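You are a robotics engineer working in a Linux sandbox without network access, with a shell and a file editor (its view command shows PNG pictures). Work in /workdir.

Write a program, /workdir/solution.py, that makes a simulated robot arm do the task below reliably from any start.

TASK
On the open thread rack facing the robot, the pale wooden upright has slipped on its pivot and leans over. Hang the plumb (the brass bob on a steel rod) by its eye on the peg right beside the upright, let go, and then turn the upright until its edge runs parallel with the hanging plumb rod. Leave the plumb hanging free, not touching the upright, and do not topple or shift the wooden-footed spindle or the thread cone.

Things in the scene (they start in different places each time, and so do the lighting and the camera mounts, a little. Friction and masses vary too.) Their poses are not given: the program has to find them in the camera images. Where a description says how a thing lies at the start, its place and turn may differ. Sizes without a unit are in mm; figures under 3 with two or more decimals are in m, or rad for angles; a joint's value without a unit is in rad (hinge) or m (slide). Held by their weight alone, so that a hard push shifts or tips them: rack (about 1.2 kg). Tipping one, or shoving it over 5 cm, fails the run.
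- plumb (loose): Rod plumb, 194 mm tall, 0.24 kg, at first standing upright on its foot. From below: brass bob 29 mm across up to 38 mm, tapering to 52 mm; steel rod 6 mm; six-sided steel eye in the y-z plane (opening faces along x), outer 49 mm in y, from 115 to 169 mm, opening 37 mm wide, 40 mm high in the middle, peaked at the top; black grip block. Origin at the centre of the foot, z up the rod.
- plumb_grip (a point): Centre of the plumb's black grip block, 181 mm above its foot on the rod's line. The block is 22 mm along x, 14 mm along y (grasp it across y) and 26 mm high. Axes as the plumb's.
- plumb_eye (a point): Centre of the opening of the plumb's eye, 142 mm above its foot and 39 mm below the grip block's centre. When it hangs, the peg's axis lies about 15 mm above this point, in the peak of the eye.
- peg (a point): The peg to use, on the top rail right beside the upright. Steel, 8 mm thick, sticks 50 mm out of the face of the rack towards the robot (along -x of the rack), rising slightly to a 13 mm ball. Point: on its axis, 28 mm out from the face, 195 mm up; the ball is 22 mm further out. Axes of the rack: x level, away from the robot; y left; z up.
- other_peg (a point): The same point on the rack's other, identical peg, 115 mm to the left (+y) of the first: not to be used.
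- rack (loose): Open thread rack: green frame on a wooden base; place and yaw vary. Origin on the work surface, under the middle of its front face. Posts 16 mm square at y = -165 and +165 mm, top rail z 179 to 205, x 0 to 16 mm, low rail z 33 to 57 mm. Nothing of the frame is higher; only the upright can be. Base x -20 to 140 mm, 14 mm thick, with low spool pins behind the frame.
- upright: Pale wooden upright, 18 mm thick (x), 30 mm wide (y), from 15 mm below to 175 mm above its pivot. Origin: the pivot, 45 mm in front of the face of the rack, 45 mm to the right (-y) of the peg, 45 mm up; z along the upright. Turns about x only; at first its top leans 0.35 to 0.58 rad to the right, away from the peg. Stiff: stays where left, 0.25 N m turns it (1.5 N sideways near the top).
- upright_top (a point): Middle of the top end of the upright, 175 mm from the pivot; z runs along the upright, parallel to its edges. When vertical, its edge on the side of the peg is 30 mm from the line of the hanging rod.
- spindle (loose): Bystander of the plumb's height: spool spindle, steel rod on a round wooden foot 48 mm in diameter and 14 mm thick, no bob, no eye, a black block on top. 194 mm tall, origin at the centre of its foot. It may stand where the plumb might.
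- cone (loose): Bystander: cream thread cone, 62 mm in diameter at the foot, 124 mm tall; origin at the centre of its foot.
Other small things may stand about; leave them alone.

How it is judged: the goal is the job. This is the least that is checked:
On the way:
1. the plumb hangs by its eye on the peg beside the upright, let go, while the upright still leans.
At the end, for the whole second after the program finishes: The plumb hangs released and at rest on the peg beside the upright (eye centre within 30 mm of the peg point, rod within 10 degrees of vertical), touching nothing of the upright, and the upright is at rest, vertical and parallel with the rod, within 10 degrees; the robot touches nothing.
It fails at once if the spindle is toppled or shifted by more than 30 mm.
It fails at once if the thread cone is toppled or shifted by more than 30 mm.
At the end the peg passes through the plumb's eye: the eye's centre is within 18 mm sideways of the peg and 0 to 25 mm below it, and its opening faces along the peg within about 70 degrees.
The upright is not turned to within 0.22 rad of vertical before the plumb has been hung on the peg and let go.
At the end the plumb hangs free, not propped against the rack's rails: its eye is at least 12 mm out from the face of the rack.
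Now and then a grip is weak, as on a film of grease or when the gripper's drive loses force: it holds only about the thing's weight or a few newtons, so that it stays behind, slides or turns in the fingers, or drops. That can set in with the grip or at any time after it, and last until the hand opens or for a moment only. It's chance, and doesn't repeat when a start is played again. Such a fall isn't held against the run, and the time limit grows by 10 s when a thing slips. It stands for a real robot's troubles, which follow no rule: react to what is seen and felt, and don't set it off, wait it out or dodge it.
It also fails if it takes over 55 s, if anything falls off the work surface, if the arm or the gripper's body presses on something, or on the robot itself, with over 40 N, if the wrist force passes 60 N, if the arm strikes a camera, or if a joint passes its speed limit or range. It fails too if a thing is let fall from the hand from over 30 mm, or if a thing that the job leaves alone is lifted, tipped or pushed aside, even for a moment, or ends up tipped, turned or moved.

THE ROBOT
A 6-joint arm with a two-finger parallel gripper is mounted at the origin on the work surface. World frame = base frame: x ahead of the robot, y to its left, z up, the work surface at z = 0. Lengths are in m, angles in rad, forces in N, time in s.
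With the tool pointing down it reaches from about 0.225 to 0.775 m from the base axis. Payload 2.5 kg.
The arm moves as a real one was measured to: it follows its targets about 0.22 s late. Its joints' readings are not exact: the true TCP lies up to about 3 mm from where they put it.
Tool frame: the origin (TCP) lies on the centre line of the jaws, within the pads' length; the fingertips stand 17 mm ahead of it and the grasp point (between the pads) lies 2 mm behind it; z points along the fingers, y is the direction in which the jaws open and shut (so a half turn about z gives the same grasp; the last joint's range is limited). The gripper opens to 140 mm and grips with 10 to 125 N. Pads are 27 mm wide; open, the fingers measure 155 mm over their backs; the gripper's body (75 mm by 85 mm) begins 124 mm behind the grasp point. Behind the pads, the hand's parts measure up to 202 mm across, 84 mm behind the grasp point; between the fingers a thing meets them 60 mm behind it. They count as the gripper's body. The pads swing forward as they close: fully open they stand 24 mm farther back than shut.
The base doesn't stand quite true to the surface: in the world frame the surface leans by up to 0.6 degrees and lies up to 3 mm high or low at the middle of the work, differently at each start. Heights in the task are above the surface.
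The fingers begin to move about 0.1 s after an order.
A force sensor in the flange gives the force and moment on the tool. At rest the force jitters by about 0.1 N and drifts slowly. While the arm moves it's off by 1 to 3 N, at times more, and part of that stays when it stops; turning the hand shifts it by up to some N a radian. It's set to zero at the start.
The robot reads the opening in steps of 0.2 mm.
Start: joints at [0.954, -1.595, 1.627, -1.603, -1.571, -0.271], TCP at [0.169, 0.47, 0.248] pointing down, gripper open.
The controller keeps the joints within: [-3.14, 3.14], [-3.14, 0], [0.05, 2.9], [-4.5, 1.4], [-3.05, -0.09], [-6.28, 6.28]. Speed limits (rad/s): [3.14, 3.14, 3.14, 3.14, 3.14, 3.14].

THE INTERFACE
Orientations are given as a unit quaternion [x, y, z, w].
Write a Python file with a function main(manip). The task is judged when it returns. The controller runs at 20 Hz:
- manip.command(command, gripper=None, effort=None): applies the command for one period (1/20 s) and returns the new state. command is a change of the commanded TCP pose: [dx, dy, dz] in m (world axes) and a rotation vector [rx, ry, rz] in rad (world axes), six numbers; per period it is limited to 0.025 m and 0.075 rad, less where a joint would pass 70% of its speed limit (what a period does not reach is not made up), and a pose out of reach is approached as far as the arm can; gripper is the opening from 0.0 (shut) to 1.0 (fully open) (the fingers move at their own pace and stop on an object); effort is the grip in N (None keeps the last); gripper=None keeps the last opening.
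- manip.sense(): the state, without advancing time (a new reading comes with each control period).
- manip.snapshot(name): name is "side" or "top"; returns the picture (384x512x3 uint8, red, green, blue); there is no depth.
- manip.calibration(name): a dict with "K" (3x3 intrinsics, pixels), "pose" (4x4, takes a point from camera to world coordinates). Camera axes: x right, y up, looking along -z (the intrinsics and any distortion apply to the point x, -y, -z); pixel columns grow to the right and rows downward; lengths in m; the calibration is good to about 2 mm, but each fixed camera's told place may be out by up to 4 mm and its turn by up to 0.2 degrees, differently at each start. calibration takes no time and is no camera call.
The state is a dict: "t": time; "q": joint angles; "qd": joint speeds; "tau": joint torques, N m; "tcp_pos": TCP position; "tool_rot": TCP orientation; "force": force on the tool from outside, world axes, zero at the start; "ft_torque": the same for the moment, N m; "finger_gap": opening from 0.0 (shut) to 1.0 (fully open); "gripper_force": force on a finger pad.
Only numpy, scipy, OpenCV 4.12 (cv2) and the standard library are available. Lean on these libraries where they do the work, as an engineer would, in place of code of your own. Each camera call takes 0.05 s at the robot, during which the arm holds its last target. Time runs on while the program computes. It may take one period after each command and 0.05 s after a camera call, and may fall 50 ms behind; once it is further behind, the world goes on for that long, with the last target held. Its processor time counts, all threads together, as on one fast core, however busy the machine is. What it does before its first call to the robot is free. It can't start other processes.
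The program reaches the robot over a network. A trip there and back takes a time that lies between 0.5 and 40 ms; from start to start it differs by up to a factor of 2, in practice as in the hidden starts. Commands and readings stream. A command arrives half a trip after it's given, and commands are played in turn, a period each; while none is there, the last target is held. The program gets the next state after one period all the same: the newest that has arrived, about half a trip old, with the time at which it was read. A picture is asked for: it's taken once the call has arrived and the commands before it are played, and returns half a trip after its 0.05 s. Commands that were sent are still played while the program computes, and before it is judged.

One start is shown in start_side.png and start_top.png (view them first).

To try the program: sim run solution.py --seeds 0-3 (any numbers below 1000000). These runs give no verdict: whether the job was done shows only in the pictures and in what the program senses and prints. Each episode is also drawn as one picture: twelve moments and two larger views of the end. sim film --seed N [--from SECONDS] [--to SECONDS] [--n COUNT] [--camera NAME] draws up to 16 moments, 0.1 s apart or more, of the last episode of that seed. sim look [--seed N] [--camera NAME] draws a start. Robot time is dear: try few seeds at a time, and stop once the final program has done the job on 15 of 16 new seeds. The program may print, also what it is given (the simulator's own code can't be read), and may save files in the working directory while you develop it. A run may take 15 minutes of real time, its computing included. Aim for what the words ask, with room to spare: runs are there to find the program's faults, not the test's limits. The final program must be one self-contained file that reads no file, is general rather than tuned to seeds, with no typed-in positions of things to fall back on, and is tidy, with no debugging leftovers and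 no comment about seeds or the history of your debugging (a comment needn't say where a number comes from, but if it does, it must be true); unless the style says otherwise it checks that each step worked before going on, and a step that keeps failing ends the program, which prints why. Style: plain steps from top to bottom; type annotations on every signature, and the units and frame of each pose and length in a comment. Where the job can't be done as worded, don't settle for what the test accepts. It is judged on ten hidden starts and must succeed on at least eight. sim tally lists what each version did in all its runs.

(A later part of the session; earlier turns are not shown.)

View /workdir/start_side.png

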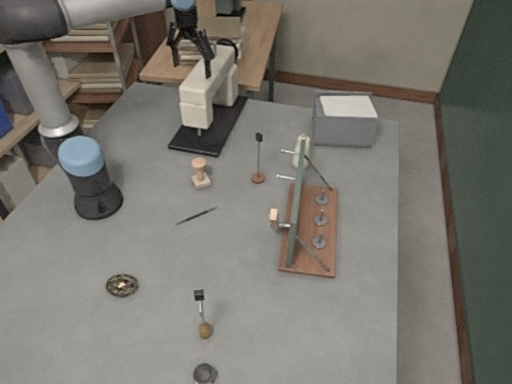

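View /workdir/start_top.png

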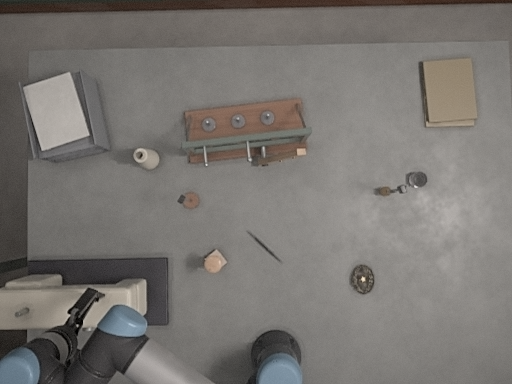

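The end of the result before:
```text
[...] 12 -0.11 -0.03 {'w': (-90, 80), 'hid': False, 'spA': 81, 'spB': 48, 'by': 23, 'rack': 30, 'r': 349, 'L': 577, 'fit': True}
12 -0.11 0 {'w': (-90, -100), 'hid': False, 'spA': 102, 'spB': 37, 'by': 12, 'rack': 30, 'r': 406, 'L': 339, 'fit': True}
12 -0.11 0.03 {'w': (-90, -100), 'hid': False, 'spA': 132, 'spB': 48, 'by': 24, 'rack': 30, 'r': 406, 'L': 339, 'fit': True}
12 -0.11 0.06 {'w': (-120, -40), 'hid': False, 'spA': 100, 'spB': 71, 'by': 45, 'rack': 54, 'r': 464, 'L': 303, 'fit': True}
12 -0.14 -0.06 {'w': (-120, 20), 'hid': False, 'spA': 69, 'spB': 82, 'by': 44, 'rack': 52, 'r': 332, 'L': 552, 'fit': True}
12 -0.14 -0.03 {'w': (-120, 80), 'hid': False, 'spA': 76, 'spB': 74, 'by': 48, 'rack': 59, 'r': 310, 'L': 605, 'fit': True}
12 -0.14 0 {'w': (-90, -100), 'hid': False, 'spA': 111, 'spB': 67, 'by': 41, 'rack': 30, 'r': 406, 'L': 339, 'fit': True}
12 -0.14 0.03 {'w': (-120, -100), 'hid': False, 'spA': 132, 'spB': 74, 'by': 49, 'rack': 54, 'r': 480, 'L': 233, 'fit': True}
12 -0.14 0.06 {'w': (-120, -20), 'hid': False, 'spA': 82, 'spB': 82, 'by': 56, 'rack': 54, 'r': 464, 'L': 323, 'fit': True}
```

```bash
cd /workdir && cat solution.py | sed -n 1,460p
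```

```bash
cd /workdir && cat solution.py | sed -n 460,1000p; cat t15.py
```

```text
"""Hang the plumb on the peg beside the upright, then turn the upright vertical.

Lengths are in m, angles in rad, forces in N and times in s. A pose is a 4x4 matrix that takes
points from a thing's own frame to the world (robot base) frame, unless another frame is named.
"""
from __future__ import annotations

from dataclasses import dataclass
from typing import Any, Callable, Sequence

import cv2
import numpy as np
from scipy.ndimage import binary_propagation, gaussian_filter1d
from scipy.optimize import minimize
from scipy.spatial.transform import Rotation, Slerp

cv2.setNumThreads(1)

Array = np.ndarray
Vector = Sequence[float] | Array


class Setback(Exception):
    """A step did not work, but the job can be taken up again after a fresh look."""


class Failure(Exception):
    """The job cannot go on."""


# ---------------------------------------------------------------- geometry

def pose(xyz: Vector = (0, 0, 0), rotvec: Vector = (0, 0, 0)) -> Array:
    """The pose with its origin at xyz (m), turned by rotvec (rad), both in the parent frame."""
    matrix = np.eye(4)
    matrix[:3, :3] = cv2.Rodrigues(np.array(rotvec, float))[0]
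    matrix[:3, 3] = xyz
    return matrix


def flat(x: float, y: float, yaw: float) -> Array:
    """A level pose at x, y (m) on the plane z = 0 of the parent frame."""
    return pose((x, y, 0), (0, 0, yaw))


def raised(frame: Array, height: float) -> Array:
    """The pose moved up by height (m, world z)."""
    return pose((0, 0, height)) @ frame


def placed(frame: Array, xyz: Vector) -> Array:
    """The pose's orientation with its origin at xyz (m, world)."""
    return pose(np.asarray(xyz) - frame[:3, 3]) @ frame


def apply(frame: Array, points: Vector) -> Array:
    """Points (m) given in the frame, expressed in its parent frame."""
    return np.asarray(points) @ frame[:3, :3].T + frame[:3, 3]


def line(start: Vector, end: Vector, step: float) -> Array:
    """Edge samples (m) about step apart: pairs of a point and a second one further along."""
    points = np.linspace(start, end, int(np.linalg.norm(np.subtract(end, start)) / step) + 2)
    return np.stack([points[1:-1], points[2:]], 1)


def ring(centre: Vector, radius: float, count: int) -> Array:
    """Edge samples (m), as from line(), on a level circle."""
    angle = np.linspace(0, 2 * np.pi, count, endpoint=False)[:, None] + [0, 0.01]
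    return centre + radius * np.stack([np.cos(angle), np.sin(angle), 0 * angle], -1)


def box(low: Vector, high: Vector, count: int = 2) -> Array:
    """Points (m) that fill a box, count along each side; by default its corners."""
    return np.stack(np.meshgrid(*np.linspace(low, high, count).T), -1).reshape(-1, 3)


def lathed(*profile: tuple[float, float]) -> Array:
    """Points on a solid that is round about z, from its (radius, z) profile (m)."""
    return np.concatenate([ring((0, 0, z), radius, 12)[:, 0] for radius, z in profile])


# ---------------------------------------------------------------- the things

# Rack frame, m. The base's width, the spool discs and the peg's y were measured in pictures.
PEG = np.array([-0.028, 0.0, 0.195])
PIVOT = np.array([-0.045, -0.045, 0.045])
RACK_BOUNDS = ((-0.06, -0.18, 0), (0.14, 0.18, 0.205))  # low and high corner, with pegs and upright
RACK_SOLIDS = [((-0.02, -0.18, 0), (0.14, 0.18, 0.014)),  # base
               ((0, -0.173, 0), (0.14, 0.173, 0.205)),  # frame, and the space behind it
               ((-0.057, -0.007, 0.185), (0, 0.122, 0.205))]  # pegs
RACK_EDGES = np.concatenate(
    [line((0.14, -0.18, 0.014), (0.14, 0.18, 0.014), 0.01),
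     line((-0.02, 0, 0.014), (-0.02, 0.18, 0.014), 0.01)]
    + [line((-0.02, y, 0.014), (0.14, y, 0.014), 0.005) for y in (-0.18, 0.18)]
    + [line((x, -0.173, 0.205), (x, 0.173, 0.205), 0.005) for x in (0, 0.016)]
    + [line((0, y, 0.205), (0.016, y, 0.205), 0.001) for y in (-0.173, 0.173)]
    + [ring((0.09, y, 0.02), 0.02, 28) for y in (-0.07, 0.02, 0.11)])

# Upright frame, m.
UPRIGHT_CORNER = np.array([0, -0.015, 0.175])  # middle of the top edge that faces away from the peg
UPRIGHT_SOLID = ((-0.012, -0.015, -0.015), (0.045, 0.015, 0.175))  # with the space behind it
UPRIGHT_SECTION = [(-0.009, -0.015), (0.009, -0.015), (0.009, 0.015), (-0.009, 0.015)]
UPRIGHT_EDGES = np.concatenate(
    [line((*UPRIGHT_SECTION[i - 1], 0.175), (*UPRIGHT_SECTION[i], 0.175), 0.002) for i in range(4)]
    + [line((*corner, 0), (*corner, 0.175), 0.012) for corner in UPRIGHT_SECTION])

# Plumb frame (spindle frame for the spindle), m. A shape is a list of convex one-coloured parts.
BOB = np.array([0, 0, 0.022])
EYE = np.array([0, 0, 0.142])
GRIP = np.array([0, 0, 0.181])
BOB_RADIUS = 0.0145
HANG_DROP = 0.015  # from the peg's axis down to the centre of the hanging eye
HEXAGON = [(0, 1, 0), (1, 0, 1), (1, 0, -1), (0, -1, 0), (-1, 0, -1), (-1, 0, 1)]
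EYE_RIMS = [[(a * side, b * peak + c * shoulder) for a, b, c in HEXAGON]  # y, z from EYE
            for side, peak, shoulder in ((0.0245, 0.027, 0.0123), (0.0185, 0.020, 0.009))]
BOB_SHAPE = [lathed((BOB_RADIUS, 0), (BOB_RADIUS, 0.038)), lathed((BOB_RADIUS, 0.038), (0.005, 0.052))]
ROD_SHAPE = [lathed((0.003, 0.052), (0.003, 0.116))]
EYE_SHAPE = [EYE + [(x, *rim[j]) for x in (-0.003, 0.003) for rim in EYE_RIMS for j in (i - 1, i)]
             for i in range(6)]
BLOCK_SHAPE = [box((-0.011, -0.007, z), (0.011, 0.007, 0.194)) for z in (0.168, 0.194)]  # sides, top
PLUMB_SHAPE = BOB_SHAPE + ROD_SHAPE + EYE_SHAPE + BLOCK_SHAPE
SPINDLE_SHAPE = [lathed((0.024, 0), (0.024, 0.014)), lathed((0.003, 0.014), (0.003, 0.168))] + BLOCK_SHAPE


def upright_pose(lean: float) -> Array:
    """The upright's pose in the rack frame; lean is positive away from the peg."""
    return pose(PIVOT, (lean, 0, 0))


def stands(plumb: Array) -> bool:
    """Whether the plumb's pose is an upright one."""
    return plumb[2, 2] > 0.99


def fallen_pose(spot: Vector, heading: float, tilt: float) -> Array:
    """The pose of a plumb with its bob at spot (m, world x and y), tipped by tilt towards heading."""
    height = BOB[2] * np.cos(tilt) + BOB_RADIUS * np.sin(tilt)
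    return pose((*spot, height), (0, 0, heading)) @ pose(rotvec=(0, tilt, 0)) @ pose(-BOB)


# ---------------------------------------------------------------- pictures

CELL = 0.003  # m, of the map of the work surface
MAP_CORNER = np.array([0.1, -0.6])  # m, world x and y of the map's first cell
MAP_XY = MAP_CORNER + CELL * np.moveaxis(np.indices((280, 400)), 0, -1)  # m, world


def sample(image: Array, pixels: Array) -> Array:
    """The image's values at an array of (column, row) positions."""
    grid = np.asarray(pixels, np.float32).reshape(-1, pixels.shape[-2], 2)
    values = cv2.remap(image, grid, None, cv2.INTER_LINEAR, borderMode=cv2.BORDER_REPLICATE)
    return values.reshape(pixels.shape[:-1] + image.shape[2:])


def opponent(rgb: Array) -> Array:
    """Brightness, redness and yellowness."""
    red, green, blue = cv2.split(rgb)
    return cv2.merge([(red + green + blue) / 3, 2 * (red - green), 2 * (green - blue)])


def brassiness(rgb: Array) -> Array:
    """How much like brass each pixel is."""
    bright, red, yellow = cv2.split(opponent(rgb))
    return np.maximum(yellow - 0.3 * red, 0) / (bright + 80)


def wiped(rgb: Array) -> Array:
    """The image without the things that are narrower than a dozen pixels."""
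    return cv2.medianBlur(rgb.clip(0, 255).astype(np.uint8), 25)


def details(rgb: Array) -> Array:
    """How the small things differ in colour from their surroundings, squashed to at most 1."""
    contrast = opponent(rgb - wiped(rgb))
    return contrast / np.sqrt(50 ** 2 + (contrast ** 2).sum(-1, keepdims=True))


def peak_offset(values: Array, best: int) -> float:
    """Where, in steps from the best of the values, a parabola through its neighbours peaks."""
    if not 0 < best < len(values) - 1:
        return 0.0
    before, peak, after = values[best - 1:best + 2]
    return 0.5 * (after - before) / (2 * peak - before - after + 1e-9)


class View:
    """A picture, balanced so that the work surface is mid grey, with its camera's geometry.

    Given a backdrop, an earlier picture without the plumb, only what is new counts as detail.
    """

    def __init__(self, rgb: Array, calibration: dict[str, Array], backdrop: Array | None) -> None:
        camera = np.asarray(calibration["pose"])
        self.origin = camera[:3, 3]  # m, world
        self.matrix = calibration["K"] @ np.diag([1, -1, -1]) @ np.linalg.inv(camera)[:3]
        self.rgb = (rgb * 128 / np.median(rgb[130:330:2, 130:390:2], axis=(0, 1))).astype(np.float32)
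        self.colour = opponent(self.rgb)
        self.brass = brassiness(self.rgb) - (0 if backdrop is None else brassiness(backdrop))
        self.detail = details(self.rgb if backdrop is None else self.rgb - backdrop + 128)

    def project(self, points: Array) -> Array:
        """The pixels of points (m, world)."""
        scaled = points @ self.matrix[:, :3].T + self.matrix[:, 3]
        return scaled[..., :2] / scaled[..., 2:]

    def shifted(self, point: Array, shift: Array) -> Array:
        """The point (m, world) moved across the line of sight by shift (pixels)."""
        ray = np.linalg.solve(self.matrix[:, :3], [*(self.project(point) + shift), 1])
        return self.origin + ray * np.linalg.norm(point - self.origin) / np.linalg.norm(ray)

    def on_map(self, image: Array, height: float) -> Array:
        """The image laid on the map, as it falls on the level plane at height (m, world z)."""
        return sample(image, self.project(np.insert(MAP_XY, 2, height, axis=-1)))

    def without(self, points: Array) -> Array:
        """The picture with the thing that spans the points (m, world) painted out."""
        mask = np.zeros(self.rgb.shape[:2], np.uint8)
        cv2.fillConvexPoly(mask, cv2.convexHull(self.project(points).round().astype(np.int32)), 1)
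        mask = cv2.dilate(mask, np.ones((9, 9), np.uint8))
        return np.where(mask[..., None], wiped(self.rgb), self.rgb)

    def edge_strength(self, edges: Array) -> float:
        """How strongly the colour changes across the edge samples (m, world)."""
        here, ahead = np.moveaxis(self.project(edges), 1, 0)
        across = (ahead - here)[:, ::-1] * [1, -1]
        across *= 0.8 / (np.linalg.norm(across, axis=1, keepdims=True) + 1e-9)
        change = sample(self.colour, here + across) - sample(self.colour, here - across)
        return float(np.sqrt(np.linalg.norm(change, axis=1) + 4).mean())

    def draw(self, parts: list[Array]) -> tuple[Array, Array]:
        """The pixels that convex parts (m, world) show in, and each part's share of each pixel."""
        fine = 6
        outlines = [self.project(part) for part in parts]
        corner = np.floor(np.concatenate(outlines).min(0)) - 1
        width, height = (np.concatenate(outlines).max(0) + 3 - corner).astype(int)
        labels = np.zeros((height * fine, width * fine), np.uint8)
        for k in np.argsort([-np.linalg.norm(part.mean(0) - self.origin) for part in parts]):
            outline = np.rint(((outlines[k] - corner + 0.5) * fine - 0.5) * 8).astype(np.int32)
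            cv2.fillConvexPoly(labels, cv2.convexHull(outline), int(k) + 1, shift=3)
        columns, rows = cv2.findNonZero(labels)[:, 0].T
        used, index = np.unique(rows // fine * width + columns // fine, return_inverse=True)
        shares = np.zeros((len(parts), len(used)), np.float32)
        np.add.at(shares, (labels[rows, columns] - 1, index), np.float32(1 / fine ** 2))
        return corner + np.stack([used % width, used // width], -1), shares

    def match(self, shape: list[Array], frame: Array, reach: int = 5) -> tuple[Array, Array]:
        """Draw the shape at a pose and slide it over the picture by up to reach pixels.

        Returns how much detail each part explains at the best shift, and that shift (pixels).
        The parts' colours are fitted, since steel may look dark or bright.
        """
        pixels, shares = self.draw([apply(frame, part) for part in shape])
        steps = np.arange(-reach, reach + 1)
        shifts = np.stack(np.meshgrid(steps, steps), -1).reshape(-1, 2)
        sums = shares @ sample(self.detail, pixels[:, None] + shifts).reshape(len(pixels), -1)
        colours = np.linalg.solve(shares @ shares.T + 0.5 * np.eye(len(shape)), sums)
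        by_part = (colours * sums).reshape(len(shape), len(steps), len(steps), 3).sum(-1)
        total = by_part.sum(0)
        row, column = np.unravel_index(total.argmax(), total.shape)
        fraction = peak_offset(total[row], column), peak_offset(total[:, column], row)
        return by_part[:, row, column], steps[[column, row]] + np.array(fraction)


class Cameras:
    """The two fixed cameras."""
    NAMES = ("top", "side")

    def __init__(self, manip: Any) -> None:
        self.manip = manip
        self.backdrops: dict[str, Array] = {}

    def view(self, name: str) -> View:
        """The mean of two fresh pictures."""
        rgb = np.mean([self.manip.snapshot(name) for _ in range(2)], 0)
        return View(rgb, self.manip.calibration(name), self.backdrops.get(name))

    def remember(self, views: list[View], plumb: Array) -> None:
        """Keep the views, with the plumb at that pose painted out, as backdrops for later ones."""
        points = apply(plumb, np.concatenate(PLUMB_SHAPE))
        self.backdrops = {name: view.without(points) for name, view in zip(self.NAMES, views)}


def triangulate(views: list[View], points: list[Array], height: float) -> Array:
    """Fuse each camera's sighting of a point with its expected height (all m, world)."""
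    ray_error, height_error = 0.003, 0.002  # m
    weight = np.diag([0, 0, height_error ** -2])
    pull = weight @ [0, 0, height]
    for view, point in zip(views, points):
        ray = (point - view.origin) / np.linalg.norm(point - view.origin)
        across = (np.eye(3) - np.outer(ray, ray)) / ray_error ** 2
        weight, pull = weight + across, pull + across @ point
    return np.linalg.solve(weight, pull)


def climb(score: Callable[[Array], float], start: Array, steps: Vector) -> Array:
    """The local maximum of score near start; steps gives each parameter's scale."""
    simplex = np.vstack([np.zeros(len(start)), np.eye(len(start))])
    options = {"initial_simplex": simplex, "xatol": 0.03, "fatol": np.inf}
    best = minimize(lambda u: -score(start + u * steps), simplex[0], method="Nelder-Mead", options=options)
    return start + best.x * steps


# ---------------------------------------------------------------- finding the rack

@dataclass
class Scene:
    """What one look with both cameras shows."""
    views: list[View]  # top, side
    rack_seen: list[Array]  # the rack's pose by each camera alone, calibration error included
    rack: Array  # the rack's pose by both
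    lean: float  # rad, of the upright in the rack frame


def search_rack(top: View) -> Array:
    """The rack's rough x, y (m, world) and yaw, from its red-brown base."""
    bright, red, _ = cv2.split(top.on_map(top.colour, 0.014)[::2, ::2])
    wood = np.clip(red / (bright + 20) / 0.3, 0, 1) - 0.3
    offsets = 2 * CELL * (np.moveaxis(np.indices((81, 81)), 0, -1) - 40)  # m, world axes
    found = []
    for yaw in np.arange(-0.6, 0.61, 0.03):
        x, y = np.moveaxis(offsets @ flat(0, 0, yaw)[:2, :2], -1, 0)  # m, rack frame
        base = ((x > -0.02) & (x < 0.14) & (abs(y) < 0.18)).astype(np.float32)
        fill = cv2.filter2D(wood, -1, base / base.sum(), borderType=cv2.BORDER_CONSTANT)
        found.append((fill.max(), *MAP_XY[::2, ::2].reshape(-1, 2)[fill.argmax()], yaw))
    fill, *place = max(found)
    if fill < 0:
        raise Failure("the rack is not in the top picture")
    return np.array(place)


def fit_rack(view: View, guess: Array, yaws: Vector) -> Array:
    """The rack's x, y (m, world) and yaw as this camera sees it; yaws are offsets to try."""
    def score(place: Array) -> float:
        return view.edge_strength(apply(flat(*place), RACK_EDGES))

    steps = np.arange(-0.015, 0.016, 0.003)  # m
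    start = max((guess + (dx, dy, yaw) for dx in steps for dy in steps for yaw in yaws), key=score)
    return climb(score, start, (0.002, 0.002, 0.01))


def look(cameras: Cameras) -> Scene:
    """Take pictures, and find the rack and the upright's lean in them."""
    top, side = views = [cameras.view(name) for name in cameras.NAMES]
    by_top = fit_rack(top, search_rack(top), (-0.02, 0, 0.02))
    by_side = fit_rack(side, by_top, (0,))
    seen = [flat(*by_top), flat(*by_side)]
    peg = triangulate(views, [apply(rack, PEG) for rack in seen], PEG[2])  # m, world
    rack = pose(peg, (0, 0, (by_top[2] + by_side[2]) / 2)) @ pose(-PEG)

    def score(lean: float) -> float:
        return sum(view.edge_strength(apply(frame @ upright_pose(lean), UPRIGHT_EDGES))
                   for view, frame in zip(views, seen))

    return Scene(views, seen, rack, float(max(np.arange(-0.2, 0.8, 0.005), key=score)))


# ---------------------------------------------------------------- finding the plumb

def brass_spots(views: list[View], count: int) -> list[tuple[Array, float]]:
    """The x, y (m, world) and strength of the most bob-like brass spots, best first."""
    brass = sum(view.on_map(view.brass, 0.02) for view in views)
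    blobs = cv2.GaussianBlur(brass, (0, 0), 0.008 / CELL) - cv2.GaussianBlur(brass, (0, 0), 0.021 / CELL)
    spots = []
    for _ in range(count):
        spot = MAP_XY.reshape(-1, 2)[blobs.argmax()]
        spots.append((spot, float(blobs.max())))
        blobs[np.linalg.norm(MAP_XY - spot, axis=-1) < 0.045] = -np.inf
    return spots


def explained(views: list[View], shape: list[Array], frame: Array) -> float:
    """How much of the views' detail the shape explains at about that pose."""
    return float(sum(view.match(shape, frame)[0].sum() for view in views))


def best_standing(views: list[View], spot: Array) -> Array:
    """The pose that fits best for a plumb standing at about spot (m, world x and y)."""
    poses = [flat(*spot, yaw) for yaw in np.arange(0, np.pi, np.pi / 24)]
    return max(poses, key=lambda frame: explained(views, PLUMB_SHAPE, frame))


def best_fallen(views: list[View], spot: Array) -> Array:
    """The pose that fits best for a plumb lying or leaning with its bob at spot (m, world x and y)."""
    def score(angles: Vector) -> float:
        return explained(views, PLUMB_SHAPE, fallen_pose(spot, *angles))

    # A quick pass over all directions leaves a few worth drawing. One camera alone cannot tell a slope.
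    tilts = np.arange(np.pi / 2, 0.3, -0.1) if len(views) > 1 else [np.pi / 2]
    directions = np.array([(heading, tilt) for heading in np.arange(0, 2 * np.pi, 0.05) for tilt in tilts])
    centres = [part.mean(0) for part in ROD_SHAPE + EYE_SHAPE + 2 * BLOCK_SHAPE]  # m, plumb frame
    points = np.array([apply(fallen_pose(spot, *angles), centres) for angles in directions])  # m, world
    rough = sum(sample(cv2.GaussianBlur(np.linalg.norm(view.detail, axis=-1), (0, 0), 1.5),
                       view.project(points)).mean(1) for view in views)
    heading, tilt = max(directions[np.argsort(-rough)[:20]], key=score)
    if tilt < 1.35:
        return fallen_pose(spot, *climb(score, np.array([heading, tilt]), (0.04, 0.08)))
    lying = [(heading + turn, np.pi / 2) for turn in np.arange(-0.16, 0.17, 0.02)]
    return fallen_pose(spot, *max(lying, key=score))


def pinned_down(views: list[View], plumb: Array) -> tuple[Array, float]:
    """The plumb's pose moved to where the views show it, and how clearly bob and block both show."""
    fits = [view.match(PLUMB_SHAPE, plumb) for view in views]
    eye = apply(plumb, EYE)  # m, world
    seen = triangulate(views, [view.shifted(eye, shift) for view, (_, shift) in zip(views, fits)], eye[2])
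    ends = np.maximum([(parts[:2].sum(), parts[-2:].sum()) for parts, _ in fits], 0)
    return pose(seen - eye) @ plumb, float(ends.prod() ** (1 / ends.size))


def find_plumb(views: list[View]) -> Array:
    """The pose of the standing plumb, told from the spindle and other look-alikes."""
    found = []
    for spot, brass in brass_spots(views, 4):
        plumb = best_standing(views, spot)
        if explained(views, PLUMB_SHAPE, plumb) > explained(views, SPINDLE_SHAPE, plumb):
            plumb, clarity = pinned_down(views, plumb)
            found.append((brass ** 2 * clarity, plumb))
    if not found:
        raise Failure("the plumb is not in the pictures")
    return max(found, key=lambda candidate: candidate[0])[1]


def find_plumb_again(views: list[View]) -> Array:
    """The pose of the plumb, standing or fallen, in views that have a backdrop."""
    spot, _ = brass_spots(views, 1)[0]
    poses = best_standing(views, spot), best_fallen(views, spot)
    plumb, clarity = max((pinned_down(views, frame) for frame in poses), key=lambda fit: fit[1])
    if clarity < 5:
        raise Failure("the plumb is lost from sight")
    return plumb


def held_offset(side: View, scene: Scene, expected: Array) -> Array:
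    """How far (m, rack axes) the held plumb is from its expected pose, relative to the rack.

    Both are seen by the side camera, so its calibration error drops out. Infinite if it is not seen.
    """
    as_seen = scene.rack_seen[1] @ np.linalg.inv(scene.rack) @ expected
    parts, shift = side.match(BOB_SHAPE + ROD_SHAPE, as_seen, 7)
    if parts.sum() < 10:
        return np.full(3, np.inf)
    bob = apply(as_seen, BOB)  # m, world
    return (side.shifted(bob, shift) - bob) @ scene.rack[:3, :3]


def plumb_hangs(scene: Scene) -> bool:
    """Whether the side camera shows the grip block above the peg, where only hanging puts it."""
    hanging = raised(scene.rack_seen[1] @ pose(PEG - EYE), -HANG_DROP)
    parts, shift = scene.views[1].match(BLOCK_SHAPE, hanging, 7)
    return bool(parts.sum() > 22 and np.all(np.abs(shift) < (5.5, 4)))


# ---------------------------------------------------------------- finding room

NEAREST = 0.28  # m, from the base axis, that the plumb is taken to
BERTH = 0.06  # m, the gap sought between the carried plumb's rod and tall things


def distance_map(taken: Array) -> Array:
```

```text
def distance_map(taken: Array) -> Array:
    """For each map cell, the distance (m) to the nearest cell that is taken."""
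    return CELL * cv2.distanceTransform((~taken).astype(np.uint8), cv2.DIST_L2, 5)


def distance_at(distances: Array, points: Array) -> Array:
    """A distance map's values (m) under points (m, world)."""
    return sample(distances, ((points[..., :2] - MAP_CORNER) / CELL)[..., ::-1])


def way_cost(distances: Array, starts: Array, end: Array) -> Array:
    """The lengths (m) of straight ways from starts to end (m, world), inflated near things."""
    crowding = np.maximum(BERTH - distance_at(distances, np.linspace(starts, end, 40, axis=1)), 0)
    return np.linalg.norm(starts - end, axis=1) * (1 + ((crowding / 0.01) ** 4).mean(1))


def map_region(points: Array) -> Array:
    """The map cells in the convex hull of points (m, world)."""
    region = np.zeros(MAP_XY.shape[:2], np.uint8)
    cells = np.rint((points[:, :2] - MAP_CORNER) / CELL).astype(np.int32)
    return cv2.fillConvexPoly(region, cv2.convexHull(cells[:, ::-1].copy()), 1) > 0


class Room:
    """The free space on the work surface. Coloured things count as tall, grey ones as low."""

    def __init__(self, scene: Scene, backdrop: Array) -> None:
        top = scene.views[0]
        bright, red, yellow = cv2.split(cv2.blur(top.on_map(opponent(backdrop), 0), (3, 3)))
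        warmth = (red + yellow) / (bright + 80)
        coloured = binary_propagation(warmth > 0.1, mask=warmth > 0.055)
        marked = np.linalg.norm(top.on_map(details(backdrop), 0), axis=-1) > 0.45
        corners = apply(scene.rack, box(*RACK_BOUNDS))  # m, world
        behind = top.origin + (corners - top.origin) * top.origin[2] / (top.origin[2] - corners[:, 2:])
        tall = coloured | map_region(corners)
        self.to_tall, self.to_any = distance_map(tall), distance_map(tall | marked)
        self.to_bystander = distance_map(coloured & (distance_map(map_region(behind)) > 0.012))
        self.solids = [(scene.rack, *solid) for solid in RACK_SOLIDS]  # pose, low and high corner
        self.solids.append((scene.rack @ upright_pose(scene.lean), *UPRIGHT_SOLID))

    def clear(self, points: Array) -> bool:
        """Whether the points (m, world) all keep a margin from the rack and the bystanders."""
        margin = 0.01  # m
        for frame, low, high in self.solids:
            local = apply(np.linalg.inv(frame), points)
            if ((local + margin > low) & (local - margin < high)).all(1).any():
                return False
        return distance_at(self.to_bystander, points[points[:, 2] < 0.23]).min() > margin

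    def detour(self, start: Array, end: Array) -> Array:
        """The via point of a short two-leg way that keeps clear of tall things (m, world x and y)."""
        vias = MAP_XY[::6, ::6].reshape(-1, 2)
        vias = vias[np.linalg.norm(vias, axis=1) > NEAREST]
        return vias[np.argmin(way_cost(self.to_tall, vias, start) + way_cost(self.to_tall, vias, end))]

    def free_spots(self, near: Array) -> Array:
        """Bare places to stand the plumb on, nearest to near first (m, world x and y)."""
        free = (self.to_tall > BERTH) & (self.to_any > 0.035) & (np.linalg.norm(MAP_XY, axis=-1) > NEAREST)
        spots = MAP_XY[::5, ::5][free[::5, ::5]]
        return spots[np.argsort(np.linalg.norm(spots - near, axis=1))]


# ---------------------------------------------------------------- the arm

PERIOD = 0.05  # s
FULL_GAP = 0.14  # m, between the open pads
TRAVEL_HEIGHT = 0.34  # m, world z of the TCP, above everything on the surface
DOWN = pose(rotvec=(np.pi, 0, 0))  # a TCP pose that points down, in a level frame

# Tool frame, m.
FINGERTIP = np.array([0, 0, 0.017])
WRIST = np.array([0, 0, -0.335])
PAD_HALF_WIDTH = 0.0135
HAND = np.concatenate([box((-0.015, -0.04, -0.04), (0.015, 0.04, 0.017), 4),  # fingers, part open
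                       box((-0.02, -0.075, -0.125), (0.02, 0.075, -0.05), 6),  # their links
                       box((-0.045, -0.045, -0.24), (0.045, 0.045, -0.125), 5),  # body
                       box((-0.06, -0.06, -0.4), (0.06, 0.06, -0.24), 6)])  # wrist


def at_travel_height(tool: Array) -> Array:
    """The TCP pose moved up or down to the travel height."""
    return raised(tool, TRAVEL_HEIGHT - tool[2, 3])


def pointing_down(tool: Array) -> Array:
    """The TCP pose turned about its level jaw axis until it points down."""
    return pose(tool[:3, 3], (0, 0, np.arctan2(tool[0, 1], -tool[1, 1]))) @ DOWN


def hand_fits(room: Room, tool: Array) -> bool:
    """Whether the arm can take the TCP pose with the hand clear of tall things."""
    return 0.21 < np.linalg.norm(apply(tool, WRIST)[:2]) < 0.7 and room.clear(apply(tool, HAND))


class Arm:
    """Smooth, guarded TCP moves on top of the controller's pose increments."""

    def __init__(self, manip: Any) -> None:
        self.manip = manip
        self.state = manip.sense()
        self.target = self.tcp()  # the commanded TCP pose

    def tcp(self) -> Array:
        """The measured TCP pose."""
        return pose(self.state["tcp_pos"], Rotation.from_quat(self.state["tool_rot"]).as_rotvec())

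    def gap(self) -> float:
        """The opening between the pads (m)."""
        return self.state["finger_gap"] * FULL_GAP

    def empty(self) -> bool:
        """Whether the fingers have closed on nothing."""
        return self.gap() < 0.003

    def nearest(self, tool: Array) -> Array:
        """Of a TCP pose and its half-turned twin, the one that turns the wrist less."""
        return max(tool, tool @ flat(0, 0, np.pi), key=lambda twin: twin[:3, 1] @ self.target[:3, 1])

    def step(self, target: Array) -> None:
        """Command, for one period, a TCP pose that is close to the last."""
        turn = Rotation.from_matrix(target[:3, :3] @ self.target[:3, :3].T).as_rotvec()
        self.state = self.manip.command(np.r_[target[:3, 3] - self.target[:3, 3], turn])
        self.target = target

    def wait(self, seconds: float) -> None:
        """Hold the target."""
        for _ in range(round(seconds / PERIOD)):
            self.step(self.target)

    def fingers(self, gap: float, effort: float | None = None, seconds: float = 0) -> None:
        """Order an opening (m) and a grip force, and give the fingers some time."""
        self.state = self.manip.command(np.zeros(6), gripper=gap / FULL_GAP, effort=effort)
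        self.wait(seconds)

    def glide(self, goals: Sequence[Array], speed: float, until: Callable[[], bool]) -> bool:
        """Command a way through TCP poses at speed (m/s), corners rounded. True if until() cut it short."""
        poses = np.array([self.target, *goals])
        turns = Rotation.from_matrix(poses[:, :3, :3])
        places = poses[:, :3, 3]  # m, world
        lengths = np.linalg.norm(np.diff(places, axis=0), axis=1)
        angles = (turns[1:] * turns[:-1].inv()).magnitude()
        # The last joint also makes up for the base's swing, and the controller drops what is too fast.
        way = np.linspace(places[:-1], places[1:], 11)
        swings = 10 * np.abs(np.diff(np.arctan2(way[..., 1], way[..., 0]), axis=0)).max(0)
        seconds = np.max([lengths / speed, angles / 1.3, (angles + swings) / 1.8], axis=0)
        knots = np.r_[0, np.cumsum(seconds + 1e-3)]
        times = np.arange(-4 * PERIOD, knots[-1] + 5 * PERIOD, PERIOD).clip(0, knots[-1])
        track = np.stack([np.interp(times, knots, column) for column in (*places.T, knots)], 1)
        track = gaussian_filter1d(track, 2, axis=0, mode="nearest", truncate=2)
        for xyz, turn in zip(track[:, :3], Slerp(knots, turns)(track[:, 3].clip(0, knots[-1])).as_rotvec()):
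            self.step(pose(xyz, turn))
            if until():
                return True
        return False

    def move(self, *goals: Array, speed: float = 0.45, until: Callable[[], bool] = lambda: False) -> bool:
        """Glide through the TCP poses and see the arm arrive at the last. True if until() cut it short."""
        for _ in range(3):
            if self.glide(goals, speed, until):
                return True
            for _ in range(round(0.8 / PERIOD)):
                self.step(self.target)
                if until():
                    return True
                miss = np.linalg.inv(self.target) @ self.tcp()  # tool frame
                if np.linalg.norm(miss[:3, 3]) < 0.0012 and np.abs(miss[:3, :3] - np.eye(3)).max() < 0.01:
                    return False
            goals, self.target = goals[-1:], self.tcp()
        raise Failure(f"the arm cannot reach {goals[0][:3, 3].round(3)}")

    def feel(self, goal: Array, speed: float, touched: Callable[[], bool]) -> bool:
        """Creep to a TCP pose at speed (m/s); on a touch, stay where the arm is and return True."""
        if not self.move(goal, speed=speed, until=touched):
            return False
        self.step(self.tcp())
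        self.wait(0.3)
        return True

    def descend(self, goal: Array, speed: float = 0.1, force: float = 5) -> bool:
        """Go down to a TCP pose at speed (m/s); True if something bore up with that force first."""
        free = self.state["force"][2]
        return self.feel(goal, speed, lambda: self.state["force"][2] - free > force)

    def lower(self, depth: float) -> bool:
        """Creep down by up to depth (m); True if something took the plumb's weight."""
        return self.descend(raised(self.target, -depth), 0.012, 2.5)


# ---------------------------------------------------------------- handling the plumb

OPEN_GAP = 0.05  # m
BLOCK_WIDTH = 0.014  # m
TOP_GRASP = pose((0, 0, 0.189)) @ DOWN  # TCP pose in the plumb frame: fingertips just above the eye
BEFORE_PEG = np.array([-0.072, 0, PEG[2]])  # m, rack frame: where the eye is just short of the peg's ball


def pick(arm: Arm, tool: Array, width: float, effort: float) -> None:
    """Come in along the fingers to a TCP pose, and grip what should be width (m) thick."""
    approach = tool @ pose((0, 0, -0.05))
    arm.fingers(width + OPEN_GAP - BLOCK_WIDTH)
    arm.move(at_travel_height(arm.target), at_travel_height(approach), approach)
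    if arm.descend(tool):
        raise Setback("the fingers met something on the way down")
    arm.fingers(0, effort, 0.5)
    gap = arm.gap()
    if not -0.009 < gap - width < 0.003:
        arm.fingers(width + OPEN_GAP - BLOCK_WIDTH, seconds=0.5)
        raise Setback(f"the fingers closed to {gap * 1000:.0f} mm, not on {width * 1000:.0f} mm")


def carry(arm: Arm, *goals: Array, speed: float) -> None:
    """Move through the TCP poses at speed (m/s), stopping if the plumb leaves the hand."""
    if arm.move(*goals, speed=speed, until=arm.empty):
        raise Setback("the plumb slipped out of the fingers")


def set_down(arm: Arm, tool: Array, doubt: float) -> None:
    """Lower the plumb until it stands, which it should within doubt (m) of the TCP pose, and let go."""
    carry(arm, raised(tool, doubt), speed=0.3)
    if not arm.lower(2 * doubt) and not arm.empty():
        raise Failure("the work surface is not felt under the plumb")
    arm.fingers(OPEN_GAP, 10, 0.5)
    arm.move(arm.target @ pose((0, 0, -0.05)), speed=0.2)


def put_aside(arm: Arm, room: Room, rack: Array) -> None:
    """Stand the plumb, held from above, on the nearest free spot, to grip it afresh."""
    spot = room.free_spots(arm.target[:2, 3])[0]  # m, world
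    carry(arm, placed(arm.target, (*spot, arm.target[2, 3])), speed=0.15)
    slide = 0.008  # m, allowed for the block having slid down between the pads
    set_down(arm, placed(arm.target, (*spot, rack[2, 3] + TOP_GRASP[2, 3] + slide)), 0.018)


def waiting_place(room: Room, scene: Scene) -> Array:
    """Where (m, rack frame) the eye can wait: near the peg, clear of things, the bob in the side view."""
    places = np.array([(x, y, PEG[2]) for x in np.arange(-0.18, -0.085, 0.01)
                       for y in np.arange(-0.1, 0.11, 0.02)])
    bobs = apply(scene.rack, places - EYE + BOB)  # m, world
    sights = np.linspace(bobs, 0.75 * bobs + 0.25 * scene.views[1].origin, 30, axis=1)  # m, world
    hidden = np.array([not room.clear(sight) for sight in sights])
    cramped = np.maximum(BERTH - distance_at(room.to_tall, bobs), 0)
    way_in = way_cost(room.to_bystander, bobs[:, :2], apply(scene.rack, BEFORE_PEG)[:2])
    return places[np.argmin(way_in + 5 * cramped + 0.3 * hidden)]


def hang(arm: Arm, cameras: Cameras, room: Room, scene: Scene, plumb: Array) -> None:
    """Pick up the standing plumb, thread its eye over the peg, lower it and let go."""
    def tool(eye: Array) -> Array:
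        """The TCP pose that holds the eye at a place (m, rack frame), its opening along the peg."""
        return arm.nearest(scene.rack @ pose(eye - EYE) @ TOP_GRASP)

    pick(arm, arm.nearest(plumb @ TOP_GRASP), BLOCK_WIDTH, 50)

    # Carry it, at the height for threading, to near the peg.
    waiting = tool(waiting_place(room, scene))
    via = room.detour(plumb[:2, 3], waiting[:2, 3])  # m, world
    carry(arm, raised(arm.target, waiting[2, 3] - arm.target[2, 3]), speed=0.12)
    carry(arm, placed(waiting, (*via, waiting[2, 3])), waiting, speed=0.2)

    # See how it sits in the hand. There is more leeway along the peg than across it.
    offset = held_offset(cameras.view("side"), scene, arm.tcp() @ np.linalg.inv(TOP_GRASP))  # m, rack axes
    if abs(offset[0]) > 0.015 or np.linalg.norm(offset[1:]) > 0.011:
        put_aside(arm, room, scene.rack)
        raise Setback("the plumb is not where it should be in the fingers")

    # Pass the eye over the ball, feeling for a bump, and lower it until the peg takes the weight.
    before, over = tool(BEFORE_PEG - offset), tool(PEG - offset)
    carry(arm, before, speed=0.12)
    free = arm.state["ft_torque"]  # N m; it shows a light side load better than the force does
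    bumped = arm.feel(over, 0.04, lambda: arm.empty() or np.linalg.norm(arm.state["ft_torque"] - free) > 0.5)
    if bumped or not arm.lower(HANG_DROP + 0.012):
        carry(arm, raised(arm.target, over[2, 3] - arm.target[2, 3]), speed=0.05)
        carry(arm, before, waiting, speed=0.08)
        put_aside(arm, room, scene.rack)
        raise Setback("the eye missed the peg")
    arm.fingers(0.04, 10, 0.4)


def fallen_grasp(room: Room, plumb: Array, point: Array, slants: Vector) -> Array | None:
    """A TCP pose that takes the fallen plumb at point (m, plumb frame), if the hand has room for one.

    The slants are tried in turn; a positive one leans the hand towards the plumb's top end.
    """
    place = apply(plumb, point)  # m, world
    heading = np.arctan2(plumb[1, 2], plumb[0, 2])
    for slant in slants:
        facing = pose(place, (0, 0, heading)) @ pose(rotvec=(0, slant, 0)) @ DOWN
        tool = facing @ pose((0, 0, 0.005) - FINGERTIP)
        lowest = apply(tool, FINGERTIP)[2] - PAD_HALF_WIDTH * abs(np.sin(slant))  # m, world z
        tool = raised(tool, max(0.006 - lowest, 0))
        if hand_fits(room, tool):
            return tool
    return None


def block_grasp(room: Room, plumb: Array) -> Array | None:
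    """A TCP pose on the fallen plumb's block, slanted if possible so that the hand ends up high."""
    return fallen_grasp(room, plumb, GRIP + (0, 0, 0.003), (0.45, 0.25, 0))


def pull_out(arm: Arm, room: Room, rack: Array, plumb: Array) -> None:
    """Draw the fallen plumb by its bob until there is room, and some to spare, to grip its block."""
    tool = fallen_grasp(room, plumb, BOB, (0, -0.3, -0.6))
    bob = apply(plumb, BOB)[:2]  # m, world
    heading = np.arctan2(plumb[1, 2], plumb[0, 2])
    for forward in (flat(0, 0, heading)[:3, 0], rack[:3, 0]):  # back along the rod, or away from the rack
        for pull in -np.arange(0.04, 0.25, 0.01)[:, None] * forward:  # m, world axes
            if tool is None or not hand_fits(room, pose(pull) @ tool):
                break
            short = pull + 0.02 * forward  # it may roll a little when let go
            if block_grasp(room, fallen_pose(bob + short[:2], heading, np.pi / 2)) is not None:
                tool = arm.nearest(tool)
                pick(arm, tool, 2 * BOB_RADIUS, 50)
                carry(arm, raised(tool, 0.012), raised(pose(pull) @ tool, 0.012), speed=0.15)
                set_down(arm, pose(pull) @ tool, 0.006)
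                arm.move(at_travel_height(arm.target))
                return
    raise Failure("the fallen plumb lies where the hand has no room to take it")


def stand_up(arm: Arm, cameras: Cameras, room: Room, rack: Array, plumb: Array) -> Array:
    """Take the fallen plumb by its block and stand it on a free spot; returns its new pose."""
    tool = block_grasp(room, plumb)
    if tool is None:
        pull_out(arm, room, rack, plumb)
        plumb = find_plumb_again([cameras.view("side")])
        tool = block_grasp(room, plumb)
        if tool is None or stands(plumb):
            raise Setback("the plumb does not lie where it was drawn to")
    tool = arm.nearest(tool)
    grasp = np.linalg.inv(plumb) @ tool  # TCP pose in the plumb frame

    # The wrist bends best with the hand out to the robot's right, pointing left and a little inwards.
    ends = (raised(flat(*spot, np.arctan2(spot[1], spot[0]) + turn), rack[2, 3]) @ grasp
            for spot in room.free_spots(apply(rack, (-0.2, 0, 0))[:2])[:300] for turn in (1.75, 1.5, 2.0))
    end = next((end for end in ends if hand_fits(room, end)), None)
    if end is None:
        raise Failure("there is no room to stand the plumb up")

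    pick(arm, tool, BLOCK_WIDTH, 80)
    above = at_travel_height(end)
    carry(arm, pointing_down(at_travel_height(tool)), pointing_down(above), above, speed=0.35)
    set_down(arm, end, 0.01)
    return end @ np.linalg.inv(grasp)


# ---------------------------------------------------------------- the job

ASIDE = (0.2, 0.24)  # m, world x and y of the TCP, where the arm hides none of the work
HURRY = 46.0  # s, after which the time left may be too short for another push
AIM = 0.015  # rad, a hair short of vertical, since the plumb is in the way of pushing back
GOOD_LEAN = 0.025  # rad, from which on the upright is pushed again
FAIR_LEAN = 0.09  # rad, the most that is accepted when time or tries run out


def look_from(arm: Arm, cameras: Cameras, spot: Vector) -> Scene:
    """Lift the hand clear, take it to above spot (m, world x and y) and look."""
    above = at_travel_height(arm.target)
    arm.move(above, pointing_down(above), placed(pointing_down(above), (*spot, TRAVEL_HEIGHT)))
    return look(cameras)


def look_at_rack(arm: Arm, cameras: Cameras, rack: Array) -> Scene:
    """Draw the hand back from the rack and look."""
    return look_from(arm, cameras, (NEAREST, rack[1, 3]))


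def get_plumb_hung(arm: Arm, cameras: Cameras, scene: Scene, plumb: Array) -> Scene:
    """Hang the plumb, from wherever a setback leaves it; returns a look that shows it hanging."""
    for _ in range(5):
        room = Room(scene, cameras.backdrops["top"])
        try:
            if not stands(plumb):
                plumb = stand_up(arm, cameras, room, scene.rack, plumb)
            hang(arm, cameras, room, scene, plumb)
            scene = look_at_rack(arm, cameras, scene.rack)
            if plumb_hangs(scene):
                return scene
            raise Setback("the plumb is not seen on the peg")
        except Setback as setback:
            print(f"{arm.state['t']:.1f} s: {setback}")
        scene = look_from(arm, cameras, ASIDE)
        if plumb_hangs(scene):
            return scene
        plumb = find_plumb_again(scene.views)
    raise Failure("the plumb does not hang after five tries")


def push_upright(arm: Arm, rack: Array, start: float, end: float) -> bool:
    """Push the upright's top corner with the side of the fingers, from lean start to lean end.

    Returns False if the fingers could not get down beside it.
    """
    def tool(lean: float, short: float = 0) -> Array:
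        """The TCP pose that is short (m) of touching the corner at that lean."""
        # The fingers rise faster than the corner, so that friction helps the turn and spares the rack.
        overlap = 0.013 + 0.025 * (lean - end)  # m, of the fingertips below the corner
        corner = apply(upright_pose(lean), UPRIGHT_CORNER)  # m, rack frame
        tips = corner - (0, PAD_HALF_WIDTH + short, overlap)
        return arm.nearest(rack @ pose(tips, (0, 0, np.pi / 2)) @ DOWN @ pose(-FINGERTIP))

    entry = tool(start, 0.012)
    arm.fingers(0.005)
    arm.move(at_travel_height(entry), raised(entry, 0.045))
    if arm.descend(entry):
        print(f"{arm.state['t']:.1f} s: the fingers met something beside the upright")
        return False
    arm.move(*[tool(lean) for lean in np.linspace(start, end, 7)], speed=0.06)
    arm.move(tool(end, 0.008), speed=0.08)
    return True


def straighten_upright(arm: Arm, cameras: Cameras, scene: Scene) -> Scene:
    """Push the upright, look, and push on by what is left; returns the last look."""
    rack, start, end = scene.rack, scene.lean, AIM
    for _ in range(3):
        pushed = push_upright(arm, rack, start, end)
        scene = look_at_rack(arm, cameras, rack)
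        if scene.lean < (FAIR_LEAN if arm.state["t"] > HURRY else GOOD_LEAN):
            break
        if scene.lean > FAIR_LEAN:
            rack, start, end = scene.rack, scene.lean, AIM
        elif pushed:
            start, end = end, end - scene.lean
    if abs(scene.lean) > FAIR_LEAN:
        raise Failure(f"the upright still leans by {np.degrees(scene.lean):.0f} degrees")
    return scene


def main(manip: Any) -> None:
    """Do the job, or print why it had to stop."""
    arm, cameras = Arm(manip), Cameras(manip)
    try:
        scene = look(cameras)
        plumb = find_plumb(scene.views)
        cameras.remember(scene.views, plumb)

        # The pads swing down as they close, so the hand rises before the fingers move.
        arm.move(at_travel_height(arm.target))
        scene = get_plumb_hung(arm, cameras, scene, plumb)
        scene = straighten_upright(arm, cameras, scene)
        if not plumb_hangs(scene):
            raise Failure("the plumb is no longer seen on the peg")
        print(f"Done: the plumb hangs, and the upright leans by {np.degrees(scene.lean):.1f} degrees")
    except Failure as failure:
        print(f"Stopped: {failure}")
import solution as S,pickle,numpy as np,cv2,copy
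R=pickle.load(open("rooms.pkl","rb"))
def ev(sc,p,room,sp):
    w=S.waiting_place(room,sc);W=S.apply(sc.rack,w)[:2];v=room.detour(p[:2,3],W);B=S.apply(sc.rack,S.BEFORE_PEG)[:2]
    a=np.vstack([np.linspace(p[:2,3],v,60),np.linspace(v,W,60)]);b=np.linspace(W,B,30)
    bob=S.apply(sc.rack,w-S.EYE+S.BOB);hid=not room.clear(np.linspace(bob,.75*bob+.25*sc.views[1].origin,30))
    l=S.apply(np.linalg.inv(sc.rack),np.c_[a,0*a[:,0]]);dr=np.hypot(np.maximum(-.06-l[:,0],0),np.maximum(abs(l[:,1])-.18,0)).min()
    mm=lambda x:int(round(x*1000))
    return dict(w=(mm(w[0]),mm(w[1])),hid=hid,spA=mm(np.linalg.norm(a-sp,axis=1).min()),spB=mm(np.linalg.norm(b-sp,axis=1).min()),by=mm(S.distance_at(room.to_bystander,np.vstack([a,b])).min()),rack=mm(dr),r=mm(np.linalg.norm(a,axis=1).min()),L=mm(np.linalg.norm(np.diff(a,axis=0),axis=1).sum()),fit=bool(S.hand_fits(room,p@S.TOP_GRASP)))
ws=[]
for i,x in R.items():
    e=ev(*x);ws.append(e["w"])
    if e["hid"] or e["by"]<55 or e["rack"]<50 or not e["fit"] or e["w"][1]: print(i,e)
import collections;print(collections.Counter(ws))
print("synthetic")
for i in (103,12):
  sc,p,room,sp0=R[i]
  for x in(-.11,-.14):
    for y in(-.06,-.03,0,.03,.06):
        sp=S.apply(sc.rack,(x,y,0))[:2];r=copy.copy(room);old=np.linalg.norm(S.MAP_XY-sp0,axis=-1)<.04;disc=np.linalg.norm(S.MAP_XY-sp,axis=-1)<.026
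        r.to_bystander=S.distance_map((room.to_bystander==0)&~old|disc);r.to_tall=S.distance_map((room.to_tall==0)&~old|disc);print(i,x,y,ev(sc,p,r,sp))
```

```bash
cd /workdir && cp solution.py solution_prev2.py && python3 - <<'E'
s=open('solution.py').read()
s=s.replace('''def way_cost(distances: Array, starts: Array, end: Array) -> Array:
    """The lengths (m) of straight ways from starts to end (m, world), inflated near things."""
    crowding = np.maximum(BERTH - distance_at(distances, np.linspace(starts, end, 40, axis=1)), 0)
    return np.linalg.norm(starts - end, axis=1) * (1 + ((crowding / 0.01) ** 4).mean(1))
''','''def crowding(distances: Array, points: Array) -> Array:
    """A penalty for points (m, world) that rises steeply as they come within the berth of things."""
    return (np.maximum(BERTH - distance_at(distances, points), 0) / 0.01) ** 4


def way_cost(distances: Array, starts: Array, end: Array) -> Array:
    """The lengths (m) of straight ways from starts to end (m, world), inflated near things."""
    ways = np.linspace(starts, end, 40, axis=1)
    return np.linalg.norm(starts - end, axis=1) * (1 + crowding(distances, ways).mean(1))
''')
s=s.replace('''    cramped = np.maximum(BERTH - distance_at(room.to_tall, bobs), 0)
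    way_in = way_cost(room.to_bystander, bobs[:, :2], apply(scene.rack, BEFORE_PEG)[:2])
    return places[np.argmin(way_in + 5 * cramped + 0.3 * hidden)]''','''    way_in = way_cost(room.to_bystander, bobs[:, :2], apply(scene.rack, BEFORE_PEG)[:2])
    return places[np.argmin(way_in + 0.1 * crowding(room.to_tall, bobs) + 0.3 * hidden)]''')
open('solution.py','w').write(s)
E
python3 t15.py
```

```text
2 {'w': (-120, -40), 'hid': False, 'spA': 229, 'spB': 185, 'by': 129, 'rack': 56, 'r': 379, 'L': 399, 'fit': True}
16 {'w': (-130, -20), 'hid': False, 'spA': 209, 'spB': 185, 'by': 119, 'rack': 45, 'r': 353, 'L': 266, 'fit': True}
20 {'w': (-120, 0), 'hid': False, 'spA': 265, 'spB': 250, 'by': 48, 'rack': 52, 'r': 370, 'L': 342, 'fit': True}
29 {'w': (-120, 0), 'hid': False, 'spA': 265, 'spB': 265, 'by': 232, 'rack': 45, 'r': 476, 'L': 107, 'fit': False}
40 {'w': (-130, -20), 'hid': False, 'spA': 271, 'spB': 271, 'by': 104, 'rack': 70, 'r': 413, 'L': 211, 'fit': True}
42 {'w': (-120, 0), 'hid': False, 'spA': 418, 'spB': 409, 'by': 116, 'rack': 48, 'r': 383, 'L': 441, 'fit': True}
52 {'w': (-120, -40), 'hid': False, 'spA': 262, 'spB': 225, 'by': 157, 'rack': 57, 'r': 404, 'L': 300, 'fit': True}
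53 {'w': (-120, 0), 'hid': False, 'spA': 325, 'spB': 325, 'by': 46, 'rack': 60, 'r': 555, 'L': 206, 'fit': True}
58 {'w': (-120, -20), 'hid': False, 'spA': 157, 'spB': 157, 'by': 83, 'rack': 60, 'r': 427, 'L': 382, 'fit': True}
100 {'w': (-120, 20), 'hid': False, 'spA': 316, 'spB': 293, 'by': 78, 'rack': 58, 'r': 459, 'L': 317, 'fit': True}
102 {'w': (-120, 20), 'hid': False, 'spA': 237, 'spB': 237, 'by': 98, 'rack': 52, 'r': 360, 'L': 426, 'fit': True}
103 {'w': (-120, 100), 'hid': False, 'spA': 140, 'spB': 66, 'by': 42, 'rack': 57, 'r': 336, 'L': 251, 'fit': True}
Counter({(-120, 0): 60, (-120, -40): 2, (-130, -20): 2, (-130, 0): 2, (-120, 20): 2, (-120, -20): 1, (-120, 100): 1})
synthetic
103 -0.11 -0.06 {'w': (-120, 60), 'hid': False, 'spA': 120, 'spB': 71, 'by': 46, 'rack': 57, 'r': 337, 'L': 291, 'fit': True}
103 -0.11 -0.03 {'w': (-110, 100), 'hid': False, 'spA': 130, 'spB': 48, 'by': 23, 'rack': 50, 'r': 316, 'L': 263, 'fit': True}
103 -0.11 0 {'w': (-100, -100), 'hid': False, 'spA': 76, 'spB': 37, 'by': 12, 'rack': 40, 'r': 289, 'L': 546, 'fit': True}
103 -0.11 0.03 {'w': (-110, -100), 'hid': False, 'spA': 80, 'spB': 48, 'by': 22, 'rack': 50, 'r': 292, 'L': 507, 'fit': True}
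103 -0.11 0.06 {'w': (-120, -60), 'hid': False, 'spA': 75, 'spB': 71, 'by': 45, 'rack': 60, 'r': 286, 'L': 466, 'fit': True}
103 -0.14 -0.06 {'w': (-120, 20), 'hid': False, 'spA': 82, 'spB': 82, 'by': 57, 'rack': 56, 'r': 337, 'L': 331, 'fit': True}
103 -0.14 -0.03 {'w': (-120, 80), 'hid': False, 'spA': 112, 'spB': 74, 'by': 48, 'rack': 57, 'r': 337, 'L': 271, 'fit': True}
103 -0.14 0 {'w': (-110, -100), 'hid': False, 'spA': 66, 'spB': 64, 'by': 39, 'rack': 50, 'r': 275, 'L': 561, 'fit': True}
103 -0.14 0.03 {'w': (-120, -100), 'hid': False, 'spA': 73, 'spB': 74, 'by': 42, 'rack': 60, 'r': 275, 'L': 553, 'fit': True}
103 -0.14 0.06 {'w': (-120, -20), 'hid': False, 'spA': 58, 'spB': 82, 'by': 32, 'rack': 60, 'r': 275, 'L': 523, 'fit': True}
12 -0.11 -0.06 {'w': (-120, 100), 'hid': False, 'spA': 84, 'spB': 71, 'by': 46, 'rack': 55, 'r': 371, 'L': 516, 'fit': True}
12 -0.11 -0.03 {'w': (-110, 100), 'hid': False, 'spA': 77, 'spB': 48, 'by': 23, 'rack': 50, 'r': 355, 'L': 544, 'fit': True}
12 -0.11 0 {'w': (-100, -100), 'hid': False, 'spA': 100, 'spB': 37, 'by': 12, 'rack': 40, 'r': 425, 'L': 295, 'fit': True}
12 -0.11 0.03 {'w': (-110, -100), 'hid': False, 'spA': 130, 'spB': 48, 'by': 24, 'rack': 50, 'r': 464, 'L': 245, 'fit': True}
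12 -0.11 0.06 {'w': (-120, -60), 'hid': False, 'spA': 120, 'spB': 71, 'by': 45, 'rack': 54, 'r': 464, 'L': 283, 'fit': True}
12 -0.14 -0.06 {'w': (-120, 20), 'hid': False, 'spA': 69, 'spB': 82, 'by': 44, 'rack': 52, 'r': 332, 'L': 552, 'fit': True}
12 -0.14 -0.03 {'w': (-120, 80), 'hid': False, 'spA': 76, 'spB': 74, 'by': 48, 'rack': 59, 'r': 310, 'L': 605, 'fit': True}
12 -0.14 0 {'w': (-110, -100), 'hid': False, 'spA': 104, 'spB': 64, 'by': 38, 'rack': 50, 'r': 464, 'L': 245, 'fit': True}
12 -0.14 0.03 {'w': (-120, -80), 'hid': False, 'spA': 112, 'spB': 74, 'by': 49, 'rack': 54, 'r': 481, 'L': 253, 'fit': True}
12 -0.14 0.06 {'w': (-120, -20), 'hid': False, 'spA': 82, 'spB': 82, 'by': 56, 'rack': 54, 'r': 464, 'L': 323, 'fit': True}
```

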